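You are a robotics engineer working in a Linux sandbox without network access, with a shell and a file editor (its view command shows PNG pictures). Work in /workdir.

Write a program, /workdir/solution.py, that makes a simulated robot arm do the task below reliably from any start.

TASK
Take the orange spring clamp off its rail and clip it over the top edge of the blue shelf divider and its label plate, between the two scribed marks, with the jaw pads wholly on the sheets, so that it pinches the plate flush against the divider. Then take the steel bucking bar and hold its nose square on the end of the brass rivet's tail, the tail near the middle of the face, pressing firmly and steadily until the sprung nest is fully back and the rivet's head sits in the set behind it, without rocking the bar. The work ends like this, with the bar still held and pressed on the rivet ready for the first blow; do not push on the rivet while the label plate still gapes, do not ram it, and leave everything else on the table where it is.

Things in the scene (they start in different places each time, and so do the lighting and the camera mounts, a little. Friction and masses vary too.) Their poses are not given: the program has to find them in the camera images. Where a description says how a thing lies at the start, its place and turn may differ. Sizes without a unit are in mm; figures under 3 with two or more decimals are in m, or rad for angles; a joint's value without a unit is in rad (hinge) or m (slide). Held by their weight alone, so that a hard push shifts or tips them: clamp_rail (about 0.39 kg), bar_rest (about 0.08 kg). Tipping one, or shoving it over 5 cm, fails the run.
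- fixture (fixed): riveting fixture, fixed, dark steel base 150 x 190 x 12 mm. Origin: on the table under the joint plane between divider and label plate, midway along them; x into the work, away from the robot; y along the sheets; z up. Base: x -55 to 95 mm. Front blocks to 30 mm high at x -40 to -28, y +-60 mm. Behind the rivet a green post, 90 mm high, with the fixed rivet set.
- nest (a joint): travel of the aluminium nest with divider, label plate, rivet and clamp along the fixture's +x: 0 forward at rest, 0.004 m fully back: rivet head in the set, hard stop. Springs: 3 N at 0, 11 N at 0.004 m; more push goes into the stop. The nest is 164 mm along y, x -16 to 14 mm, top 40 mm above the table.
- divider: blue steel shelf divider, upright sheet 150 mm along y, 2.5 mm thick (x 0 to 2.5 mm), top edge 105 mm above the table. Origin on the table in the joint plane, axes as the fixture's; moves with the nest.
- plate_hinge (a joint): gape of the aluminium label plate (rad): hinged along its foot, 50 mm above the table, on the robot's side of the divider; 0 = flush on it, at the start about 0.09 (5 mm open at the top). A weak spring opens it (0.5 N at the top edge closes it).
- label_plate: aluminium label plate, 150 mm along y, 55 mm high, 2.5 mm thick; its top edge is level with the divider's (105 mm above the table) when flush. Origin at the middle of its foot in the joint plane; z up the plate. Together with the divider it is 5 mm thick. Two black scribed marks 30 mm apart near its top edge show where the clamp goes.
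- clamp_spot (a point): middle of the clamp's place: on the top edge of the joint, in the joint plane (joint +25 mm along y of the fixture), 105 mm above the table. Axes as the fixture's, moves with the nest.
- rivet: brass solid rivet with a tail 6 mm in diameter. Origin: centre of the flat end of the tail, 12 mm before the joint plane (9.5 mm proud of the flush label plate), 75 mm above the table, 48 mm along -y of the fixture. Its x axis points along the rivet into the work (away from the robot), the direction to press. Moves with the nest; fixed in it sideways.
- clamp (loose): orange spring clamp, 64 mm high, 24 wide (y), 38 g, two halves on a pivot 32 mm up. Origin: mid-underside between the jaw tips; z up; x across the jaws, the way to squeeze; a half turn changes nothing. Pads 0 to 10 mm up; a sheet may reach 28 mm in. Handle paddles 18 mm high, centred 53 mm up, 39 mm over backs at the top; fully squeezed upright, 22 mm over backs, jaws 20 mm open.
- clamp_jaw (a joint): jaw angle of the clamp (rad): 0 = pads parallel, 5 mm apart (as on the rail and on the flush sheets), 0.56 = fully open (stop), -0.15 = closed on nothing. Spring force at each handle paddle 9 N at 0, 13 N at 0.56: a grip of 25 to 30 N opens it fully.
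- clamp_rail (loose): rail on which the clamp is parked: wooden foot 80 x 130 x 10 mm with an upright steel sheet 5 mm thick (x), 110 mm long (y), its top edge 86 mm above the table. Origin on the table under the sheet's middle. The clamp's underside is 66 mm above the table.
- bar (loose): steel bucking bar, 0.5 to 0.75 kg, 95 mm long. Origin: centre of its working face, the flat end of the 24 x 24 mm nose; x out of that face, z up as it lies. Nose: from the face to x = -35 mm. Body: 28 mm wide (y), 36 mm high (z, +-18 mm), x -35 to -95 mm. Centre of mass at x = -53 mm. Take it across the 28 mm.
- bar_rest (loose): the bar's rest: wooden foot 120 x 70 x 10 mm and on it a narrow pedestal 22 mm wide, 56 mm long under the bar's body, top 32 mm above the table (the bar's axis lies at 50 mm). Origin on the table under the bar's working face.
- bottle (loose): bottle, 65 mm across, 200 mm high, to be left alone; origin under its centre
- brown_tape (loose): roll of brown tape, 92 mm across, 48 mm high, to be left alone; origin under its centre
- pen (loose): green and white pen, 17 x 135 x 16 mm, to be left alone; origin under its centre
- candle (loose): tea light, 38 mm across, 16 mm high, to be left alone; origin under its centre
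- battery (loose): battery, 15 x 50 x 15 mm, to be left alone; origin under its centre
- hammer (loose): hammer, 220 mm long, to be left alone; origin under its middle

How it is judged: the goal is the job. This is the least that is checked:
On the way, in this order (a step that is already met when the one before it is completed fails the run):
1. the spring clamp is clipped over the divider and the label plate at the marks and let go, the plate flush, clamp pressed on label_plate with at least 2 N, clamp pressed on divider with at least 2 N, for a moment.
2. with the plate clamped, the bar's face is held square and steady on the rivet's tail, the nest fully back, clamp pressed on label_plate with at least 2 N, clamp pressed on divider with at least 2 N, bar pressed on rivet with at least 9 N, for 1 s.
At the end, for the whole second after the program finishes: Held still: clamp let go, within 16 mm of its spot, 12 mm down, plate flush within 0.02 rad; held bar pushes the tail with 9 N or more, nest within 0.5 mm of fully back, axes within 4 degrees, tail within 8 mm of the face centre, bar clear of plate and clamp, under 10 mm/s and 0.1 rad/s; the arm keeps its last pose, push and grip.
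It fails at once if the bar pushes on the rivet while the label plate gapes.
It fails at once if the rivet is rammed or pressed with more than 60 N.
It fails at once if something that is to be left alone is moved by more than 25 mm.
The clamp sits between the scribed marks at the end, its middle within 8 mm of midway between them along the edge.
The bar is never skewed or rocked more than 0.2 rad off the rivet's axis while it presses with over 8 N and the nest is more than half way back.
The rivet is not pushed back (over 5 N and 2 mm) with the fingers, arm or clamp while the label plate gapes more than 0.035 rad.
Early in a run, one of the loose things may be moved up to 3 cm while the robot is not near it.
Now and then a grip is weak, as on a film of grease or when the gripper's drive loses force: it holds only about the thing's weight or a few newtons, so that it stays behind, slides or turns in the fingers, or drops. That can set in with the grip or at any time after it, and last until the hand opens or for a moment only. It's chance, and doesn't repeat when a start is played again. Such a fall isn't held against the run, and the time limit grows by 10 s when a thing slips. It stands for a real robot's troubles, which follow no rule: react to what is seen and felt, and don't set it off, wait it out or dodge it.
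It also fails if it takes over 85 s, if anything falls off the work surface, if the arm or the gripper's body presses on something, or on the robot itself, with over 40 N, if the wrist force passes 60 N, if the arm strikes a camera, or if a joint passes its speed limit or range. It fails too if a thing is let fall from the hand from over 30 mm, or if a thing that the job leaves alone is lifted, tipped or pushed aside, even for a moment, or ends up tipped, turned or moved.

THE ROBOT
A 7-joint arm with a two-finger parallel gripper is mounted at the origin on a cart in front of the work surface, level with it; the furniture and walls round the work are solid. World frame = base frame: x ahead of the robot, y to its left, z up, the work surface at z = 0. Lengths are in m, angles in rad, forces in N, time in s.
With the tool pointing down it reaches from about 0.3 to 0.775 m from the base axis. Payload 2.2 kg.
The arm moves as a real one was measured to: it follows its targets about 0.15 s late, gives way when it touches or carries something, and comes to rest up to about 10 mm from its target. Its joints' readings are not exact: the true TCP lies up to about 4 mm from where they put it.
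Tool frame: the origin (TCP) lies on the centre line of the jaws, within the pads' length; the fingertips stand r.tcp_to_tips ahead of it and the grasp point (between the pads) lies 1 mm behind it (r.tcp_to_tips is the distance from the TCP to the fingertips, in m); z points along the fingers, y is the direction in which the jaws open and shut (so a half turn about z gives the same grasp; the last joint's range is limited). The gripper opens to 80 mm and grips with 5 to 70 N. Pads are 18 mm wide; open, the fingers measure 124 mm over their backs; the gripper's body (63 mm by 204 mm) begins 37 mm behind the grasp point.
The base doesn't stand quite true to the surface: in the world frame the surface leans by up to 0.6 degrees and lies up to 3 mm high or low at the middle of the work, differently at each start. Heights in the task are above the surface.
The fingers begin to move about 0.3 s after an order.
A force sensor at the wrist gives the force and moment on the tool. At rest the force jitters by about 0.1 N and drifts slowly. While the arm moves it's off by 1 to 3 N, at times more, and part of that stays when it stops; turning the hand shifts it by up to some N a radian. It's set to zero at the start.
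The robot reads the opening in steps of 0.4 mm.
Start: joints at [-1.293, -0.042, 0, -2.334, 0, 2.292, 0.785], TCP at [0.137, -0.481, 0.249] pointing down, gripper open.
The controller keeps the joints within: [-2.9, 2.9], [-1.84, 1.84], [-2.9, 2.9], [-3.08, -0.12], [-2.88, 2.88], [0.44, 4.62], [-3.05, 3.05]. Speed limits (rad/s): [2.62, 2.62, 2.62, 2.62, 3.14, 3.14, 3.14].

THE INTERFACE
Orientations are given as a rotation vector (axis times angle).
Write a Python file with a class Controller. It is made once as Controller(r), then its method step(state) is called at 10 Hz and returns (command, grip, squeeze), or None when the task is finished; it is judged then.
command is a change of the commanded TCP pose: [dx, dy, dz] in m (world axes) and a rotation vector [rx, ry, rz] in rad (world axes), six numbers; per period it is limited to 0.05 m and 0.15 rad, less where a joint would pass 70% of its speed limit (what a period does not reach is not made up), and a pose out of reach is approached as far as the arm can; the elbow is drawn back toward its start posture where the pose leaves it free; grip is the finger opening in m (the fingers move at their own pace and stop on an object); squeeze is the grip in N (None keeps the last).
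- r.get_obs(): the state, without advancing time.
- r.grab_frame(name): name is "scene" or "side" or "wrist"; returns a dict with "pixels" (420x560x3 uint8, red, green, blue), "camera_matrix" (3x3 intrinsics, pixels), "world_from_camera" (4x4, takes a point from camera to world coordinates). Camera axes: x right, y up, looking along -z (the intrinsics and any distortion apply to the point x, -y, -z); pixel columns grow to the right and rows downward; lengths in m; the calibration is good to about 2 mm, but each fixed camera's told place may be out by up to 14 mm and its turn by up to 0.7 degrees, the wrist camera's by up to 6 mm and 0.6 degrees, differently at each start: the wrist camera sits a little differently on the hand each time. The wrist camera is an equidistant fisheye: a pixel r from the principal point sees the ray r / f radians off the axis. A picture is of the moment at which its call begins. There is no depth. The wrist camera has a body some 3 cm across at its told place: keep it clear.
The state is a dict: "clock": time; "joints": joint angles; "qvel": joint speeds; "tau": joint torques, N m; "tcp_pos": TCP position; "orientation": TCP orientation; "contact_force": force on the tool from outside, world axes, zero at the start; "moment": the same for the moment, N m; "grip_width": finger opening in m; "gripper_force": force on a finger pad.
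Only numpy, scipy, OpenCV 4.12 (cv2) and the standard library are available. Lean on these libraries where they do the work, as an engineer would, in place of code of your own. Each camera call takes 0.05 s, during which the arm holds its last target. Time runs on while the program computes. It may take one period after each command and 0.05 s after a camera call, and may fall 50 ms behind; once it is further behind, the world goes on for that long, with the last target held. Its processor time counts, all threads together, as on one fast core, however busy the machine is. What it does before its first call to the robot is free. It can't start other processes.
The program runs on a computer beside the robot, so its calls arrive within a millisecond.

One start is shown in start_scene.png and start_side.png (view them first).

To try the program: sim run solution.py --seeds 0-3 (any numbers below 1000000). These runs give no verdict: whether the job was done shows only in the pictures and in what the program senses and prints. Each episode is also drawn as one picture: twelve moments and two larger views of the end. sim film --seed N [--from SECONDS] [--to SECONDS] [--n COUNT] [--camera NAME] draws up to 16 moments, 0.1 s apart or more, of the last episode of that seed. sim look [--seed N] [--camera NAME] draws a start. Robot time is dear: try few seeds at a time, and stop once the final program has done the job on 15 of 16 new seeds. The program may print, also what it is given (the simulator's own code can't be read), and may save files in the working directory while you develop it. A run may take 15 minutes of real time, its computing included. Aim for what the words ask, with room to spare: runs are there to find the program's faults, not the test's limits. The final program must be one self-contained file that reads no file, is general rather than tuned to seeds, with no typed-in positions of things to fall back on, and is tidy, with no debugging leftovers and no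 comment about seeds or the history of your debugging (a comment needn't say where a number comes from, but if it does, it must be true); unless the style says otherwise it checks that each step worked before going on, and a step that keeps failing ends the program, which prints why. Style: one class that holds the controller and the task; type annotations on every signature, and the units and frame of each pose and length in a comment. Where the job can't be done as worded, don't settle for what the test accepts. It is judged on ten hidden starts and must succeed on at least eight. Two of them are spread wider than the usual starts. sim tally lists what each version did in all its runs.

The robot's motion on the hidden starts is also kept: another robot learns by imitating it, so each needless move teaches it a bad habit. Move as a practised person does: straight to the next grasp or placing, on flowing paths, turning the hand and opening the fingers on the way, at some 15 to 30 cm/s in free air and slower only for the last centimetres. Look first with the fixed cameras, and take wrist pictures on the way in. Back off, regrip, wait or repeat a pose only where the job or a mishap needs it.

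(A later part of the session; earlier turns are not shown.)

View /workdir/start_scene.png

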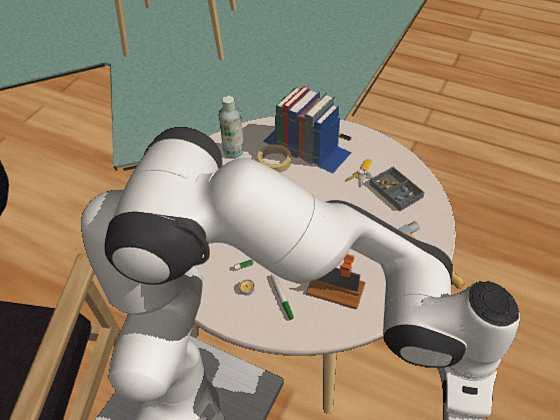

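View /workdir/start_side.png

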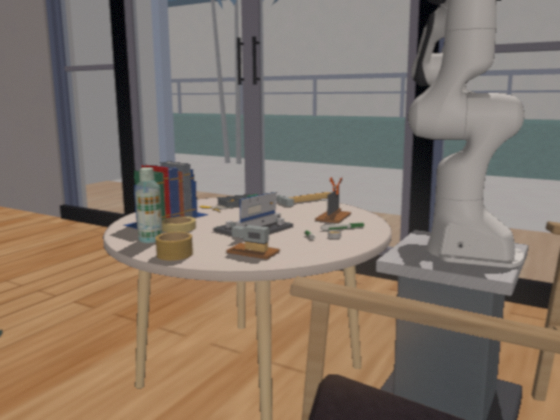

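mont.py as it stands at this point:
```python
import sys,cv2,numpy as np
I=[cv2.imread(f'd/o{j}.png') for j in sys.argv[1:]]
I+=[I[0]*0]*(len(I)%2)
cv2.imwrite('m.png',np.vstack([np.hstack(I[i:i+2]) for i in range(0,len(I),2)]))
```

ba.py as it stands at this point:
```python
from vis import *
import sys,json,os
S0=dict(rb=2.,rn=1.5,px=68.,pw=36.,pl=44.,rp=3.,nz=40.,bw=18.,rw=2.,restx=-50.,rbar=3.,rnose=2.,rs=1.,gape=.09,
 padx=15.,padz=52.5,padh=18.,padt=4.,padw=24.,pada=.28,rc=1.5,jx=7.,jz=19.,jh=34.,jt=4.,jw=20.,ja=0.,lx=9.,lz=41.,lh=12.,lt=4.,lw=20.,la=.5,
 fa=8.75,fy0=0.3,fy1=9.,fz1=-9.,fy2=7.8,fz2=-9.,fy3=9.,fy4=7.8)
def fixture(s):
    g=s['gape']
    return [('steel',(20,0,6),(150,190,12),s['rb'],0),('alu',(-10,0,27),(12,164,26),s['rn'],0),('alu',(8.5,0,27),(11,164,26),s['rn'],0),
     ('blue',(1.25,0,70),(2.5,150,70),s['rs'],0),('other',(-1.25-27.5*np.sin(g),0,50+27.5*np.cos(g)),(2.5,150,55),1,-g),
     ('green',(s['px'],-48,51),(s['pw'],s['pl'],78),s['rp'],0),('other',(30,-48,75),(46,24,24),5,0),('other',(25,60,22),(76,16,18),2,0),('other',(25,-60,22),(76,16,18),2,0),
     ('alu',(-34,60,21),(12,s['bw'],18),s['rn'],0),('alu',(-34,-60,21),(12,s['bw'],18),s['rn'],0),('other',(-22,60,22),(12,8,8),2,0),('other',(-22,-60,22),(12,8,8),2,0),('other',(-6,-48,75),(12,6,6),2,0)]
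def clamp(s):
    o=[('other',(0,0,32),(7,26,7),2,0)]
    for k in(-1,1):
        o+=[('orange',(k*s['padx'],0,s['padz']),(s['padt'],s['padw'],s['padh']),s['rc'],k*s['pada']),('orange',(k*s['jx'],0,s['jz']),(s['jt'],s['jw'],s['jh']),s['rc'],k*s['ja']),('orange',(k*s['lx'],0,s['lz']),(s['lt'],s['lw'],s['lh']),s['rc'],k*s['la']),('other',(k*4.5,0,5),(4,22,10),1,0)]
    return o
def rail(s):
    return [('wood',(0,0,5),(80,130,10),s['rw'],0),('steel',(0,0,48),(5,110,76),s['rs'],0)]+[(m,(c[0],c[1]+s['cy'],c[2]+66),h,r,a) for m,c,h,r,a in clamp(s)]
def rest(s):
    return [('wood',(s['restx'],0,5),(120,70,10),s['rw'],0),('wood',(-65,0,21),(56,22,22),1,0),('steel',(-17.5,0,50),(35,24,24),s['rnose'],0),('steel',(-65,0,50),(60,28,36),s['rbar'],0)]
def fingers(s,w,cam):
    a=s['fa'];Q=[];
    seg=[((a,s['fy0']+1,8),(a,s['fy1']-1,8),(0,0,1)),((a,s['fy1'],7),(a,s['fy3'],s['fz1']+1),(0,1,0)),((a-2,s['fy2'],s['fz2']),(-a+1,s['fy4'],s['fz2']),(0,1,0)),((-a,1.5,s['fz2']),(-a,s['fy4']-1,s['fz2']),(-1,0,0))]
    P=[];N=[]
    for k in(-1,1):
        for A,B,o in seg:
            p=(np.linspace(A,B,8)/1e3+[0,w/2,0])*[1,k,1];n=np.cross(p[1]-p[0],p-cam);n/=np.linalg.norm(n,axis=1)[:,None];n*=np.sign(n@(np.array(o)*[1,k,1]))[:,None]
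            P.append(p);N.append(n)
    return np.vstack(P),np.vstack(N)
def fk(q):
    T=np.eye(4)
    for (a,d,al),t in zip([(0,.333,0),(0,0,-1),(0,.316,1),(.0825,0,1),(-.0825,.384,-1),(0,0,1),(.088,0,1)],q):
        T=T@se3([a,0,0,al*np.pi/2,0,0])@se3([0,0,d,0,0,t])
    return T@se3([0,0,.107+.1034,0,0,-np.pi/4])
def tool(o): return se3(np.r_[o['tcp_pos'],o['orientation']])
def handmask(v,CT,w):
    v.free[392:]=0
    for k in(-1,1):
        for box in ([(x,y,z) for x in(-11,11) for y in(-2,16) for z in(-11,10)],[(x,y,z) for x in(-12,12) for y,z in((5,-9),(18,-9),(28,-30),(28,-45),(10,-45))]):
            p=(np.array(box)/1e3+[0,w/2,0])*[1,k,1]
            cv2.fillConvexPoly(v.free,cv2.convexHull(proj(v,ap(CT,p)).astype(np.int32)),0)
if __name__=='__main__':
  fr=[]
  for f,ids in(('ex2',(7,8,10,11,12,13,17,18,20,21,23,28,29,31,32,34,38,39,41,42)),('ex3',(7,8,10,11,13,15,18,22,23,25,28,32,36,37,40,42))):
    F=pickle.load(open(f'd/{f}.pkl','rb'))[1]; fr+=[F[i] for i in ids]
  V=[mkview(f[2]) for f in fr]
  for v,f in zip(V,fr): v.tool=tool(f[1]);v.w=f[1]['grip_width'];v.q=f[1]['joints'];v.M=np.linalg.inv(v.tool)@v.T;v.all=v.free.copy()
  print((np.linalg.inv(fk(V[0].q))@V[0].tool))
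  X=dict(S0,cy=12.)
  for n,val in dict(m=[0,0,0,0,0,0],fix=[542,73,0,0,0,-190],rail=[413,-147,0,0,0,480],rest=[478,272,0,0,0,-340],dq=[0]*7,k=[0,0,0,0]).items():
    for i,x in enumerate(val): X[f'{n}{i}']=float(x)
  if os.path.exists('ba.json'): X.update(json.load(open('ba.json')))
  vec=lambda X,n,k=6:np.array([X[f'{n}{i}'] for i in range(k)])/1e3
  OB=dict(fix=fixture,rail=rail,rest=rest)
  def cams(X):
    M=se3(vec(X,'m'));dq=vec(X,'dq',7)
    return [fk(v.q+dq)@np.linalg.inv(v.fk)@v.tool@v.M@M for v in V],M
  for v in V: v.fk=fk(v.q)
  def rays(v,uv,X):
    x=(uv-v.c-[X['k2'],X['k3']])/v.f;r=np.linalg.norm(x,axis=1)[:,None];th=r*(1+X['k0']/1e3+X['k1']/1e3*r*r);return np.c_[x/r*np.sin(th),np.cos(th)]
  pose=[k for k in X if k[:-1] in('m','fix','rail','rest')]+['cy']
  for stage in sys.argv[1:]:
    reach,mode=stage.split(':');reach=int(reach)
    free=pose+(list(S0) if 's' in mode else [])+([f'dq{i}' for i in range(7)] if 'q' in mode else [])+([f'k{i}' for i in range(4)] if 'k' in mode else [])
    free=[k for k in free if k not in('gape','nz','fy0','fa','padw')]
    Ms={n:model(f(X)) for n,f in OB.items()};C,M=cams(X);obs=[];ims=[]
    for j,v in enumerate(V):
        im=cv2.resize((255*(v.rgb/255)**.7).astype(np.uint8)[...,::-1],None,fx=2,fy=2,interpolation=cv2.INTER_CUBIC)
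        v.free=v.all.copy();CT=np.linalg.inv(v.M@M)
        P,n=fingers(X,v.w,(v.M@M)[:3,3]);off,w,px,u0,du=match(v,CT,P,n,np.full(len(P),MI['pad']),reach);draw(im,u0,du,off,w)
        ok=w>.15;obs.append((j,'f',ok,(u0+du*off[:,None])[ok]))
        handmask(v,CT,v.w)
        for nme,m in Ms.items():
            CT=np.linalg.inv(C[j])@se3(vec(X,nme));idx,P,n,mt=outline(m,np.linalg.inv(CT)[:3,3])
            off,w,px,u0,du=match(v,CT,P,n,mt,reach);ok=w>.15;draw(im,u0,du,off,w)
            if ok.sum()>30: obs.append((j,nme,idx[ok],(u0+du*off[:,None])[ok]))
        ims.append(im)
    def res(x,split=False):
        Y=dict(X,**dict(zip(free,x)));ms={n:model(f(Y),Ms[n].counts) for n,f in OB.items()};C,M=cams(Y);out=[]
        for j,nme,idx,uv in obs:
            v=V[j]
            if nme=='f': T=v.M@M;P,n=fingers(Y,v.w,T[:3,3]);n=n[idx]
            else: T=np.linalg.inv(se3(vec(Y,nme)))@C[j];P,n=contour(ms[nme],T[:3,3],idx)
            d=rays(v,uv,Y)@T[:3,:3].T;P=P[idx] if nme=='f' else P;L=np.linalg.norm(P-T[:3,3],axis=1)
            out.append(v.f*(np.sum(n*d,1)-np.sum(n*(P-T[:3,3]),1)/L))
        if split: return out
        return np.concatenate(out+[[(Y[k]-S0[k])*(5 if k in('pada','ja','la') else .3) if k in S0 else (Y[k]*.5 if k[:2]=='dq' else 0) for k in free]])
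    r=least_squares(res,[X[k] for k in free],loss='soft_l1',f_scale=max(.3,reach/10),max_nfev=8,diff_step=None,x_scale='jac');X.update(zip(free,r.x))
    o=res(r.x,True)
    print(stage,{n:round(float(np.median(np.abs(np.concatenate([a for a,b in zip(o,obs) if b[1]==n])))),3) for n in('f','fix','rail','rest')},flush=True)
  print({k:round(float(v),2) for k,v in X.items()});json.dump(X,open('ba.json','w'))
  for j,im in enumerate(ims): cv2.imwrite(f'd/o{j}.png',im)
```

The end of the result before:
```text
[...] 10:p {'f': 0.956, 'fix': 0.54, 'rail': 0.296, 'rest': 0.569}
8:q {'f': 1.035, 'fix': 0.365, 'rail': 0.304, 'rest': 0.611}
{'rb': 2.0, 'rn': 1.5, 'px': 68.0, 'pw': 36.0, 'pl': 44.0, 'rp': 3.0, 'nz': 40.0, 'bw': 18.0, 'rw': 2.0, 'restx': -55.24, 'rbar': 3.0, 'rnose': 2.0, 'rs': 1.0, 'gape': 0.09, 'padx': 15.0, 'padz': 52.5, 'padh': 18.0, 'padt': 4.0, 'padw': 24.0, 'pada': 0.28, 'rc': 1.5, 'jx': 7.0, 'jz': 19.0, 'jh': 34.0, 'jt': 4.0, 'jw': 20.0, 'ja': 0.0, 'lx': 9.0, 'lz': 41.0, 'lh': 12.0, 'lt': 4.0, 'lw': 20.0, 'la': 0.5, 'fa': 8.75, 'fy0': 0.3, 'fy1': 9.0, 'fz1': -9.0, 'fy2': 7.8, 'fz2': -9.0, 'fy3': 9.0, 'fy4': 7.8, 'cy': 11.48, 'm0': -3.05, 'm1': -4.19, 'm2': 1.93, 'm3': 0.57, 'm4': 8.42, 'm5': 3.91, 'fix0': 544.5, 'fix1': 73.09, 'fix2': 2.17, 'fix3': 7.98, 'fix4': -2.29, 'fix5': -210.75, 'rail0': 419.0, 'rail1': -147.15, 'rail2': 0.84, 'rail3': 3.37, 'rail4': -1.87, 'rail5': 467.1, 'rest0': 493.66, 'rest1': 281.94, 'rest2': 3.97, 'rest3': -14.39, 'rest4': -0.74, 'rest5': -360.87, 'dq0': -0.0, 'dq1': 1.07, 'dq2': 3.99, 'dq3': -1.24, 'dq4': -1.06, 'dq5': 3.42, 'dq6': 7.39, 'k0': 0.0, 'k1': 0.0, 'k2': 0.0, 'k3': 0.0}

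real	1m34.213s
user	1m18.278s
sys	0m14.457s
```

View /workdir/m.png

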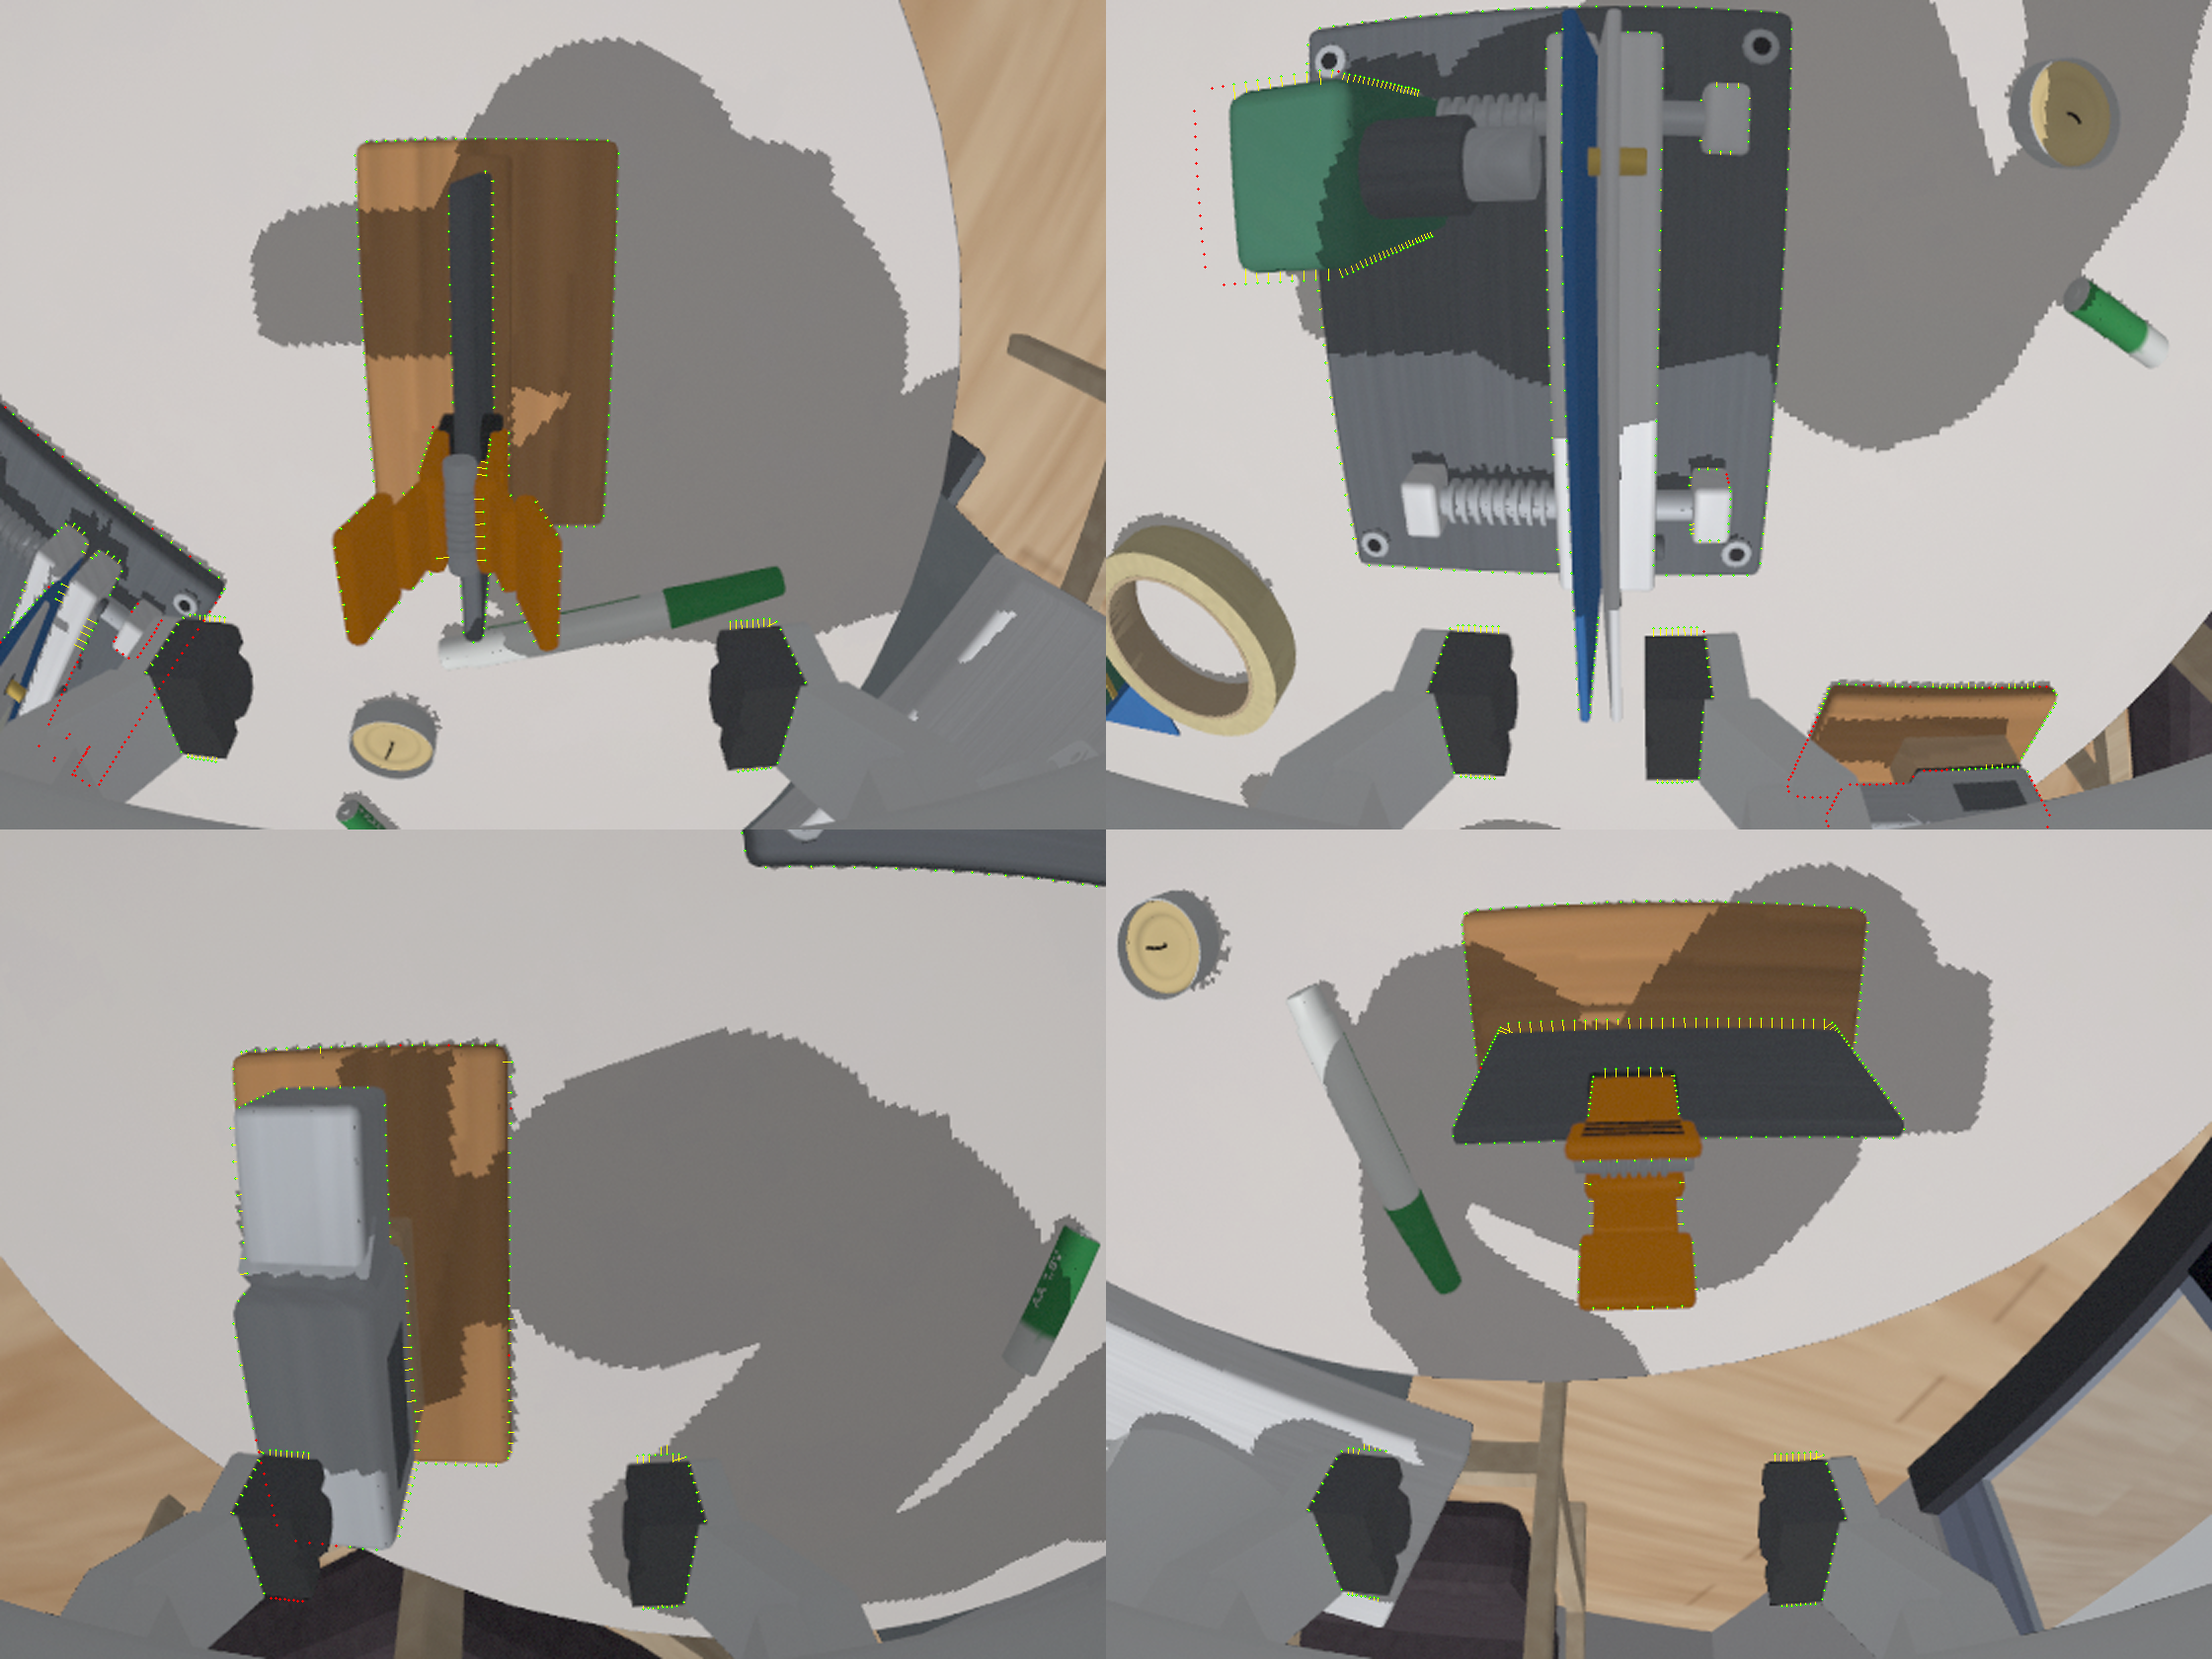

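```bash
cd /workdir; export OMP_NUM_THREADS=1 OPENBLAS_NUM_THREADS=1; sed -i "s/('steel',(0,0,48),(5,110,76),s\['rs'\],0)\]/('wood',(0,0,10+s['rh']\/2),(s['rx'],s['ry'],s['rh']),1,0),('steel',(0,0,48+s['rh']\/2),(5,110,76-s['rh']),s['rs'],0)]/; s/^S0=dict(rb/S0=dict(rh=8.,rx=16.,ry=116.,rb/; s/'fy0','fa','padw'/'fy0'/; s/px=68.,pw=36.,pl=44./px=65.,pw=30.,pl=40./" ba.py; python3 - <<'E'
import json
X=json.load(open('ba.json'));X.update(px=65,pw=30,pl=40,jz=20,jh=30);json.dump(X,open('ba.json','w'))
E
time python3 ba.py 8:sq 5:sq 3:sq; cp ba.json ba1.json; python3 mont.py 3 9 14 24 26 35; python3 ba.py 3:sqk; cp ba1.json ba.json
```

View /workdir/m.png

```text
[[ 1.     -0.     -0.     -0.    ]
 [ 0.      1.     -0.     -0.    ]
 [ 0.      0.      1.      0.0008]
 [ 0.      0.      0.      1.    ]]
8:sq {'f': 0.604, 'fix': 0.27, 'rail': 0.182, 'rest': 0.63}
5:sq {'f': 0.403, 'fix': 0.244, 'rail': 0.164, 'rest': 0.631}
3:sq {'f': 0.239, 'fix': 0.201, 'rail': 0.156, 'rest': 0.609}
{'rh': 9.27, 'rx': 15.73, 'ry': 120.14, 'rb': 2.31, 'rn': 3.17, 'px': 62.09, 'pw': 29.63, 'pl': 39.73, 'rp': 3.7, 'nz': 40.0, 'bw': 19.91, 'rw': 2.27, 'restx': -55.18, 'rbar': 3.14, 'rnose': 2.04, 'rs': 1.18, 'gape': 0.09, 'padx': 15.19, 'padz': 52.49, 'padh': 18.72, 'padt': 4.03, 'padw': 24.08, 'pada': 0.29, 'rc': 1.44, 'jx': 6.78, 'jz': 26.05, 'jh': -22.37, 'jt': 4.04, 'jw': 20.08, 'ja': -0.0, 'lx': 8.75, 'lz': 39.89, 'lh': 48.1, 'lt': 4.31, 'lw': 18.83, 'la': 0.38, 'fa': 7.77, 'fy0': 0.3, 'fy1': 9.65, 'fz1': -1.93, 'fy2': 7.77, 'fz2': -8.92, 'fy3': 9.71, 'fy4': 7.77, 'cy': 11.53, 'm0': -3.05, 'm1': -4.28, 'm2': 2.18, 'm3': 0.65, 'm4': 8.29, 'm5': 3.72, 'fix0': 544.5, 'fix1': 73.09, 'fix2': 2.09, 'fix3': 7.37, 'fix4': -2.28, 'fix5': -210.36, 'rail0': 418.99, 'rail1': -147.14, 'rail2': 0.45, 'rail3': 2.93, 'rail4': -2.14, 'rail5': 466.95, 'rest0': 493.69, 'rest1': 281.94, 'rest2': 3.87, 'rest3': -13.97, 'rest4': -0.98, 'rest5': -360.98, 'dq0': -0.0, 'dq1': 1.05, 'dq2': 3.98, 'dq3': -1.24, 'dq4':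 -1.05, 'dq5': 3.39, 'dq6': 7.43, 'k0': 0.0, 'k1': 0.0, 'k2': 0.0, 'k3': 0.0}
[[ 1.     -0.     -0.     -0.    ]
 [ 0.      1.     -0.     -0.    ]
 [ 0.      0.      1.      0.0008]
 [ 0.      0.      0.      1.    ]]
3:sqk {'f': 0.183, 'fix': 0.174, 'rail': 0.141, 'rest': 0.591}
{'rh': 9.62, 'rx': 15.78, 'ry': 119.7, 'rb': 2.52, 'rn': 3.56, 'px': 62.15, 'pw': 29.65, 'pl': 39.81, 'rp': 3.89, 'nz': 40.0, 'bw': 20.2, 'rw': 2.44, 'restx': -55.11, 'rbar': 3.25, 'rnose': 2.15, 'rs': 1.22, 'gape': 0.09, 'padx': 15.34, 'padz': 52.89, 'padh': 17.98, 'padt': 3.71, 'padw': 23.93, 'pada': 0.28, 'rc': 0.99, 'jx': 7.93, 'jz': -22.27, 'jh': 58.48, 'jt': 9.38, 'jw': 19.94, 'ja': -0.08, 'lx': 8.64, 'lz': 39.55, 'lh': 47.31, 'lt': 3.91, 'lw': 18.69, 'la': 0.4, 'fa': 7.84, 'fy0': 0.3, 'fy1': 9.69, 'fz1': -53.15, 'fy2': 7.75, 'fz2': -8.76, 'fy3': 10.11, 'fy4': 7.77, 'cy': 11.57, 'm0': -2.99, 'm1': -4.39, 'm2': 2.46, 'm3': 0.56, 'm4': 8.12, 'm5': 3.9, 'fix0': 544.39, 'fix1': 73.03, 'fix2': 2.0, 'fix3': 7.2, 'fix4': -1.98, 'fix5': -210.43, 'rail0': 418.89, 'rail1': -147.11, 'rail2': 0.32, 'rail3': 3.36, 'rail4': -1.95, 'rail5': 466.72, 'rest0': 493.55, 'rest1': 281.87, 'rest2': 3.61, 'rest3': -12.54, 'rest4': 1.15, 'rest5': -361.91, 'dq0': 0.04, 'dq1': 1.34, 'dq2': 3.82, 'dq3': -1.28, 'dq4': -1.23, 'dq5': 3.4, 'dq6': 7.29, 'k0': 0.75, 'k1': 0.71, 'k2': 0.08, 'k3': -0.17}

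real	1m0.874s
user	0m47.775s
sys	0m12.903s
```

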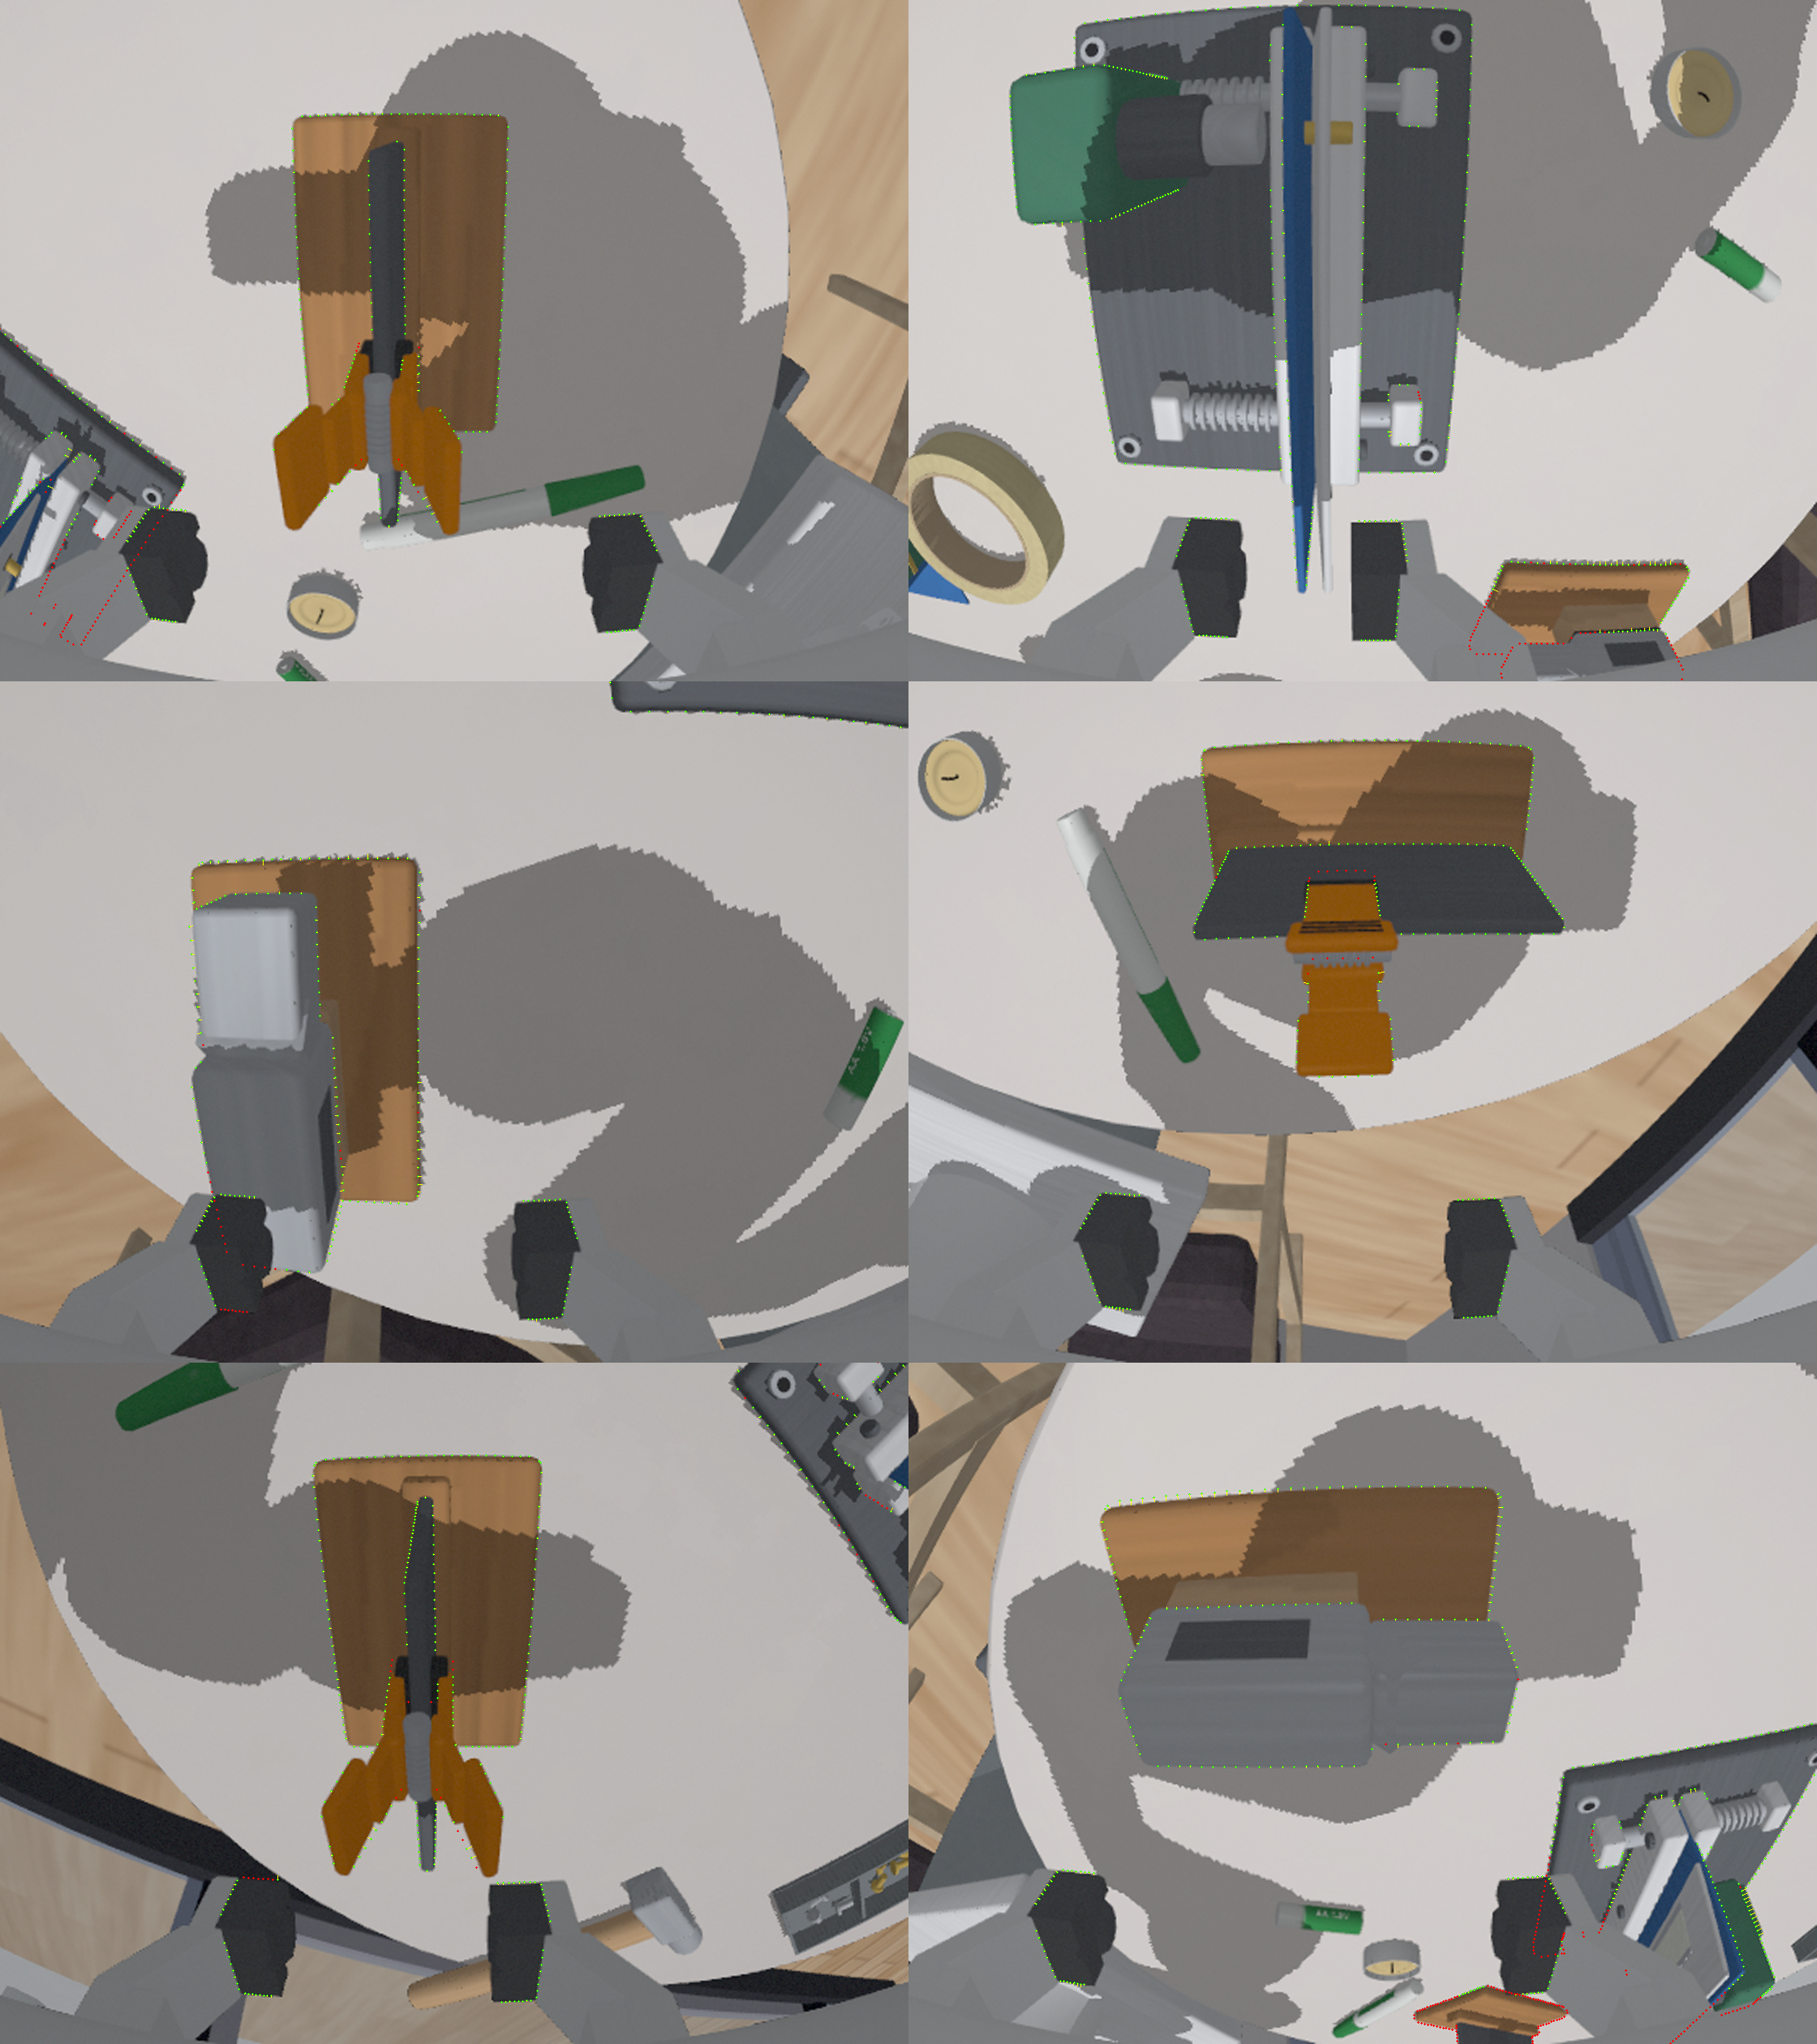

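```bash
cd /workdir; export OMP_NUM_THREADS=1 OPENBLAS_NUM_THREADS=1; python3 - <<'E'
import json
X=json.load(open('ba.json'));X.update(jz=20.5,jh=32,jx=6.8,lx=8.7,lz=40,lh=14,lw=18,la=.45,fz1=-9,bx=0,by=0,bz=0,bl=60,nl=35);json.dump(X,open('ba.json','w'))
s=open('ba.py').read()
s=s.replace("S0=dict(","S0=dict(bx=0,by=0,bz=0,bl=60,nl=35,").replace("jz=19.,jh=34.","jz=20.5,jh=32.").replace("lh=12.","lh=14.").replace("'nz','fy0'","'nz','fy0','fz1','lh'")
s=s.replace("(-17.5,0,50),(35,24,24)","(s['bx']-17.5,s['by'],50+s['bz']),(s['nl'],24,24)").replace("(-65,0,50),(60,28,36)","(s['bx']-65,s['by'],50+s['bz']),(s['bl'],28,36)")
s=s.replace("else .3) if k in S0","else 2 if k in('jz','jh','lz') else .3) if k in S0")
s=s.replace("  print({k:round","  for a,b in zip(o,obs):\n    if b[1]!='f': print(b[0],b[1],len(a),round(np.median(abs(a)),2),round(abs(V[b[0]].qv).max(),2),end=' | ')\n  print({k:round").replace("v.q=f[1]['joints'];","v.q=f[1]['joints'];v.qv=f[1]['qvel'];")
open('ba.py','w').write(s)
E
python3 ba.py 6:sq 4:sq 3:sq 3:sq
```

```text
[[ 1.     -0.     -0.     -0.    ]
 [ 0.      1.     -0.     -0.    ]
 [ 0.      0.      1.      0.0008]
 [ 0.      0.      0.      1.    ]]
6:sq {'f': 0.209, 'fix': 0.21, 'rail': 0.154, 'rest': 0.529}
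4:sq {'f': 0.194, 'fix': 0.196, 'rail': 0.146, 'rest': 0.525}
3:sq {'f': 0.193, 'fix': 0.191, 'rail': 0.146, 'rest': 0.511}
3:sq {'f': 0.193, 'fix': 0.191, 'rail': 0.146, 'rest': 0.511}
0 fix 113 0.27 0.31 | 0 rail 205 0.19 0.31 | 1 fix 156 0.27 0.09 | 1 rail 206 0.1 0.09 | 2 fix 97 0.27 0.31 | 2 rail 199 0.08 0.31 | 3 fix 54 0.19 0.04 | 3 rail 195 0.09 0.04 | 4 fix 63 0.19 0.23 | 4 rail 198 0.14 0.23 | 5 fix 126 0.24 0.4 | 5 rail 204 0.1 0.4 | 6 fix 274 0.12 0.63 | 6 rest 66 0.12 0.63 | 7 fix 268 0.12 0.07 | 7 rest 121 0.16 0.07 | 8 fix 276 0.17 0.22 | 8 rest 75 0.18 0.22 | 9 fix 272 0.16 0.04 | 9 rest 56 0.3 0.04 | 10 fix 279 0.14 0.3 | 10 rest 71 0.14 0.3 | 11 fix 37 0.13 0.35 | 11 rest 167 0.6 0.35 | 12 fix 42 0.17 0.08 | 12 rest 157 0.63 0.08 | 13 rest 151 0.63 0.25 | 14 rest 139 0.73 0.07 | 15 fix 33 0.18 0.25 | 15 rest 159 0.69 0.25 | 16 fix 129 0.22 0.37 | 16 rail 73 0.16 0.37 | 17 fix 131 0.24 0.1 | 17 rail 83 0.19 0.1 | 18 fix 115 0.18 0.26 | 18 rail 74 0.17 0.26 | 19 fix 108 0.2 0.13 | 19 rail 60 0.08 0.13 | 20 fix 84 0.22 0.32 | 20 rail 204 0.16 0.32 | 21 fix 105 0.26 0.13 | 21 rail 203 0.11 0.13 | 22 fix 79 0.35 1.07 | 22 rail 199 0.1 1.07 | 23 fix 40 0.4 1.12 | 23 rail 233 0.17 1.12 | 24 rail 197 0.26 0.06 | 25 rail 215 0.3 0.85 | 26 fix 48 0.19 0.02 | 26 rail 218 0.25 0.02 | 27 fix 241 0.17 0.37 | 28 fix 209 0.22 0.07 | 29 fix 200 0.17 1.02 | 29 rest 43 0.82 1.02 | 30 fix 231 0.3 0.03 | 30 rail 188 0.18 0.03 | 30 rest 112 0.33 0.03 | 31 fix 214 0.19 0.29 | 31 rail 44 0.14 0.29 | 32 fix 46 0.21 0.38 | 32 rest 173 0.68 0.38 | 33 rest 179 0.62 0.0 | 34 fix 106 0.25 1.04 | 34 rail 86 0.13 1.04 | 34 rest 148 0.51 1.04 | 35 fix 148 0.26 0.08 | 35 rest 147 0.71 0.08 | {'bx': -0.01, 'by': 0.8, 'bz': 0.62, 'bl': 60.22, 'nl': 34.97, 'rh': 9.59, 'rx': 15.9, 'ry': 119.74, 'rb': 2.42, 'rn': 3.85, 'px': 62.2, 'pw': 29.71, 'pl': 39.81, 'rp': 3.82, 'nz': 40.0, 'bw': 20.28, 'rw': 2.29, 'restx': -55.29, 'rbar': 3.33, 'rnose': 2.08, 'rs': 1.19, 'gape': 0.09, 'padx': 15.32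, 'padz': 52.59, 'padh': 18.88, 'padt': 3.79, 'padw': 24.07, 'pada': 0.27, 'rc': 1.38, 'jx': 6.51, 'jz': 23.43, 'jh': 30.61, 'jt': 4.2, 'jw': 20.39, 'ja': -0.02, 'lx': 7.24, 'lz': 38.13, 'lh': 14.0, 'lt': 7.38, 'lw': 17.6, 'la': 1.02, 'fa': 7.8, 'fy0': 0.3, 'fy1': 9.81, 'fz1': -9.0, 'fy2': 7.75, 'fz2': -8.85, 'fy3': 9.46, 'fy4': 7.76, 'cy': 11.6, 'm0': -3.01, 'm1': -4.36, 'm2': 2.26, 'm3': 0.26, 'm4': 8.03, 'm5': 3.76, 'fix0': 544.43, 'fix1': 73.05, 'fix2': 1.97, 'fix3': 7.28, 'fix4': -2.17, 'fix5': -210.37, 'rail0': 418.92, 'rail1': -147.12, 'rail2': 0.3, 'rail3': 3.43, 'rail4': -2.04, 'rail5': 466.88, 'rest0': 493.58, 'rest1': 281.82, 'rest2': 3.16, 'rest3': 0.43, 'rest4': -1.47, 'rest5': -361.52, 'dq0': 0.05, 'dq1': 1.24, 'dq2': 3.87, 'dq3': -1.28, 'dq4': -1.18, 'dq5': 3.4, 'dq6': 7.32, 'k0': 0.0, 'k1': 0.0, 'k2': 0.0, 'k3': 0.0}
```

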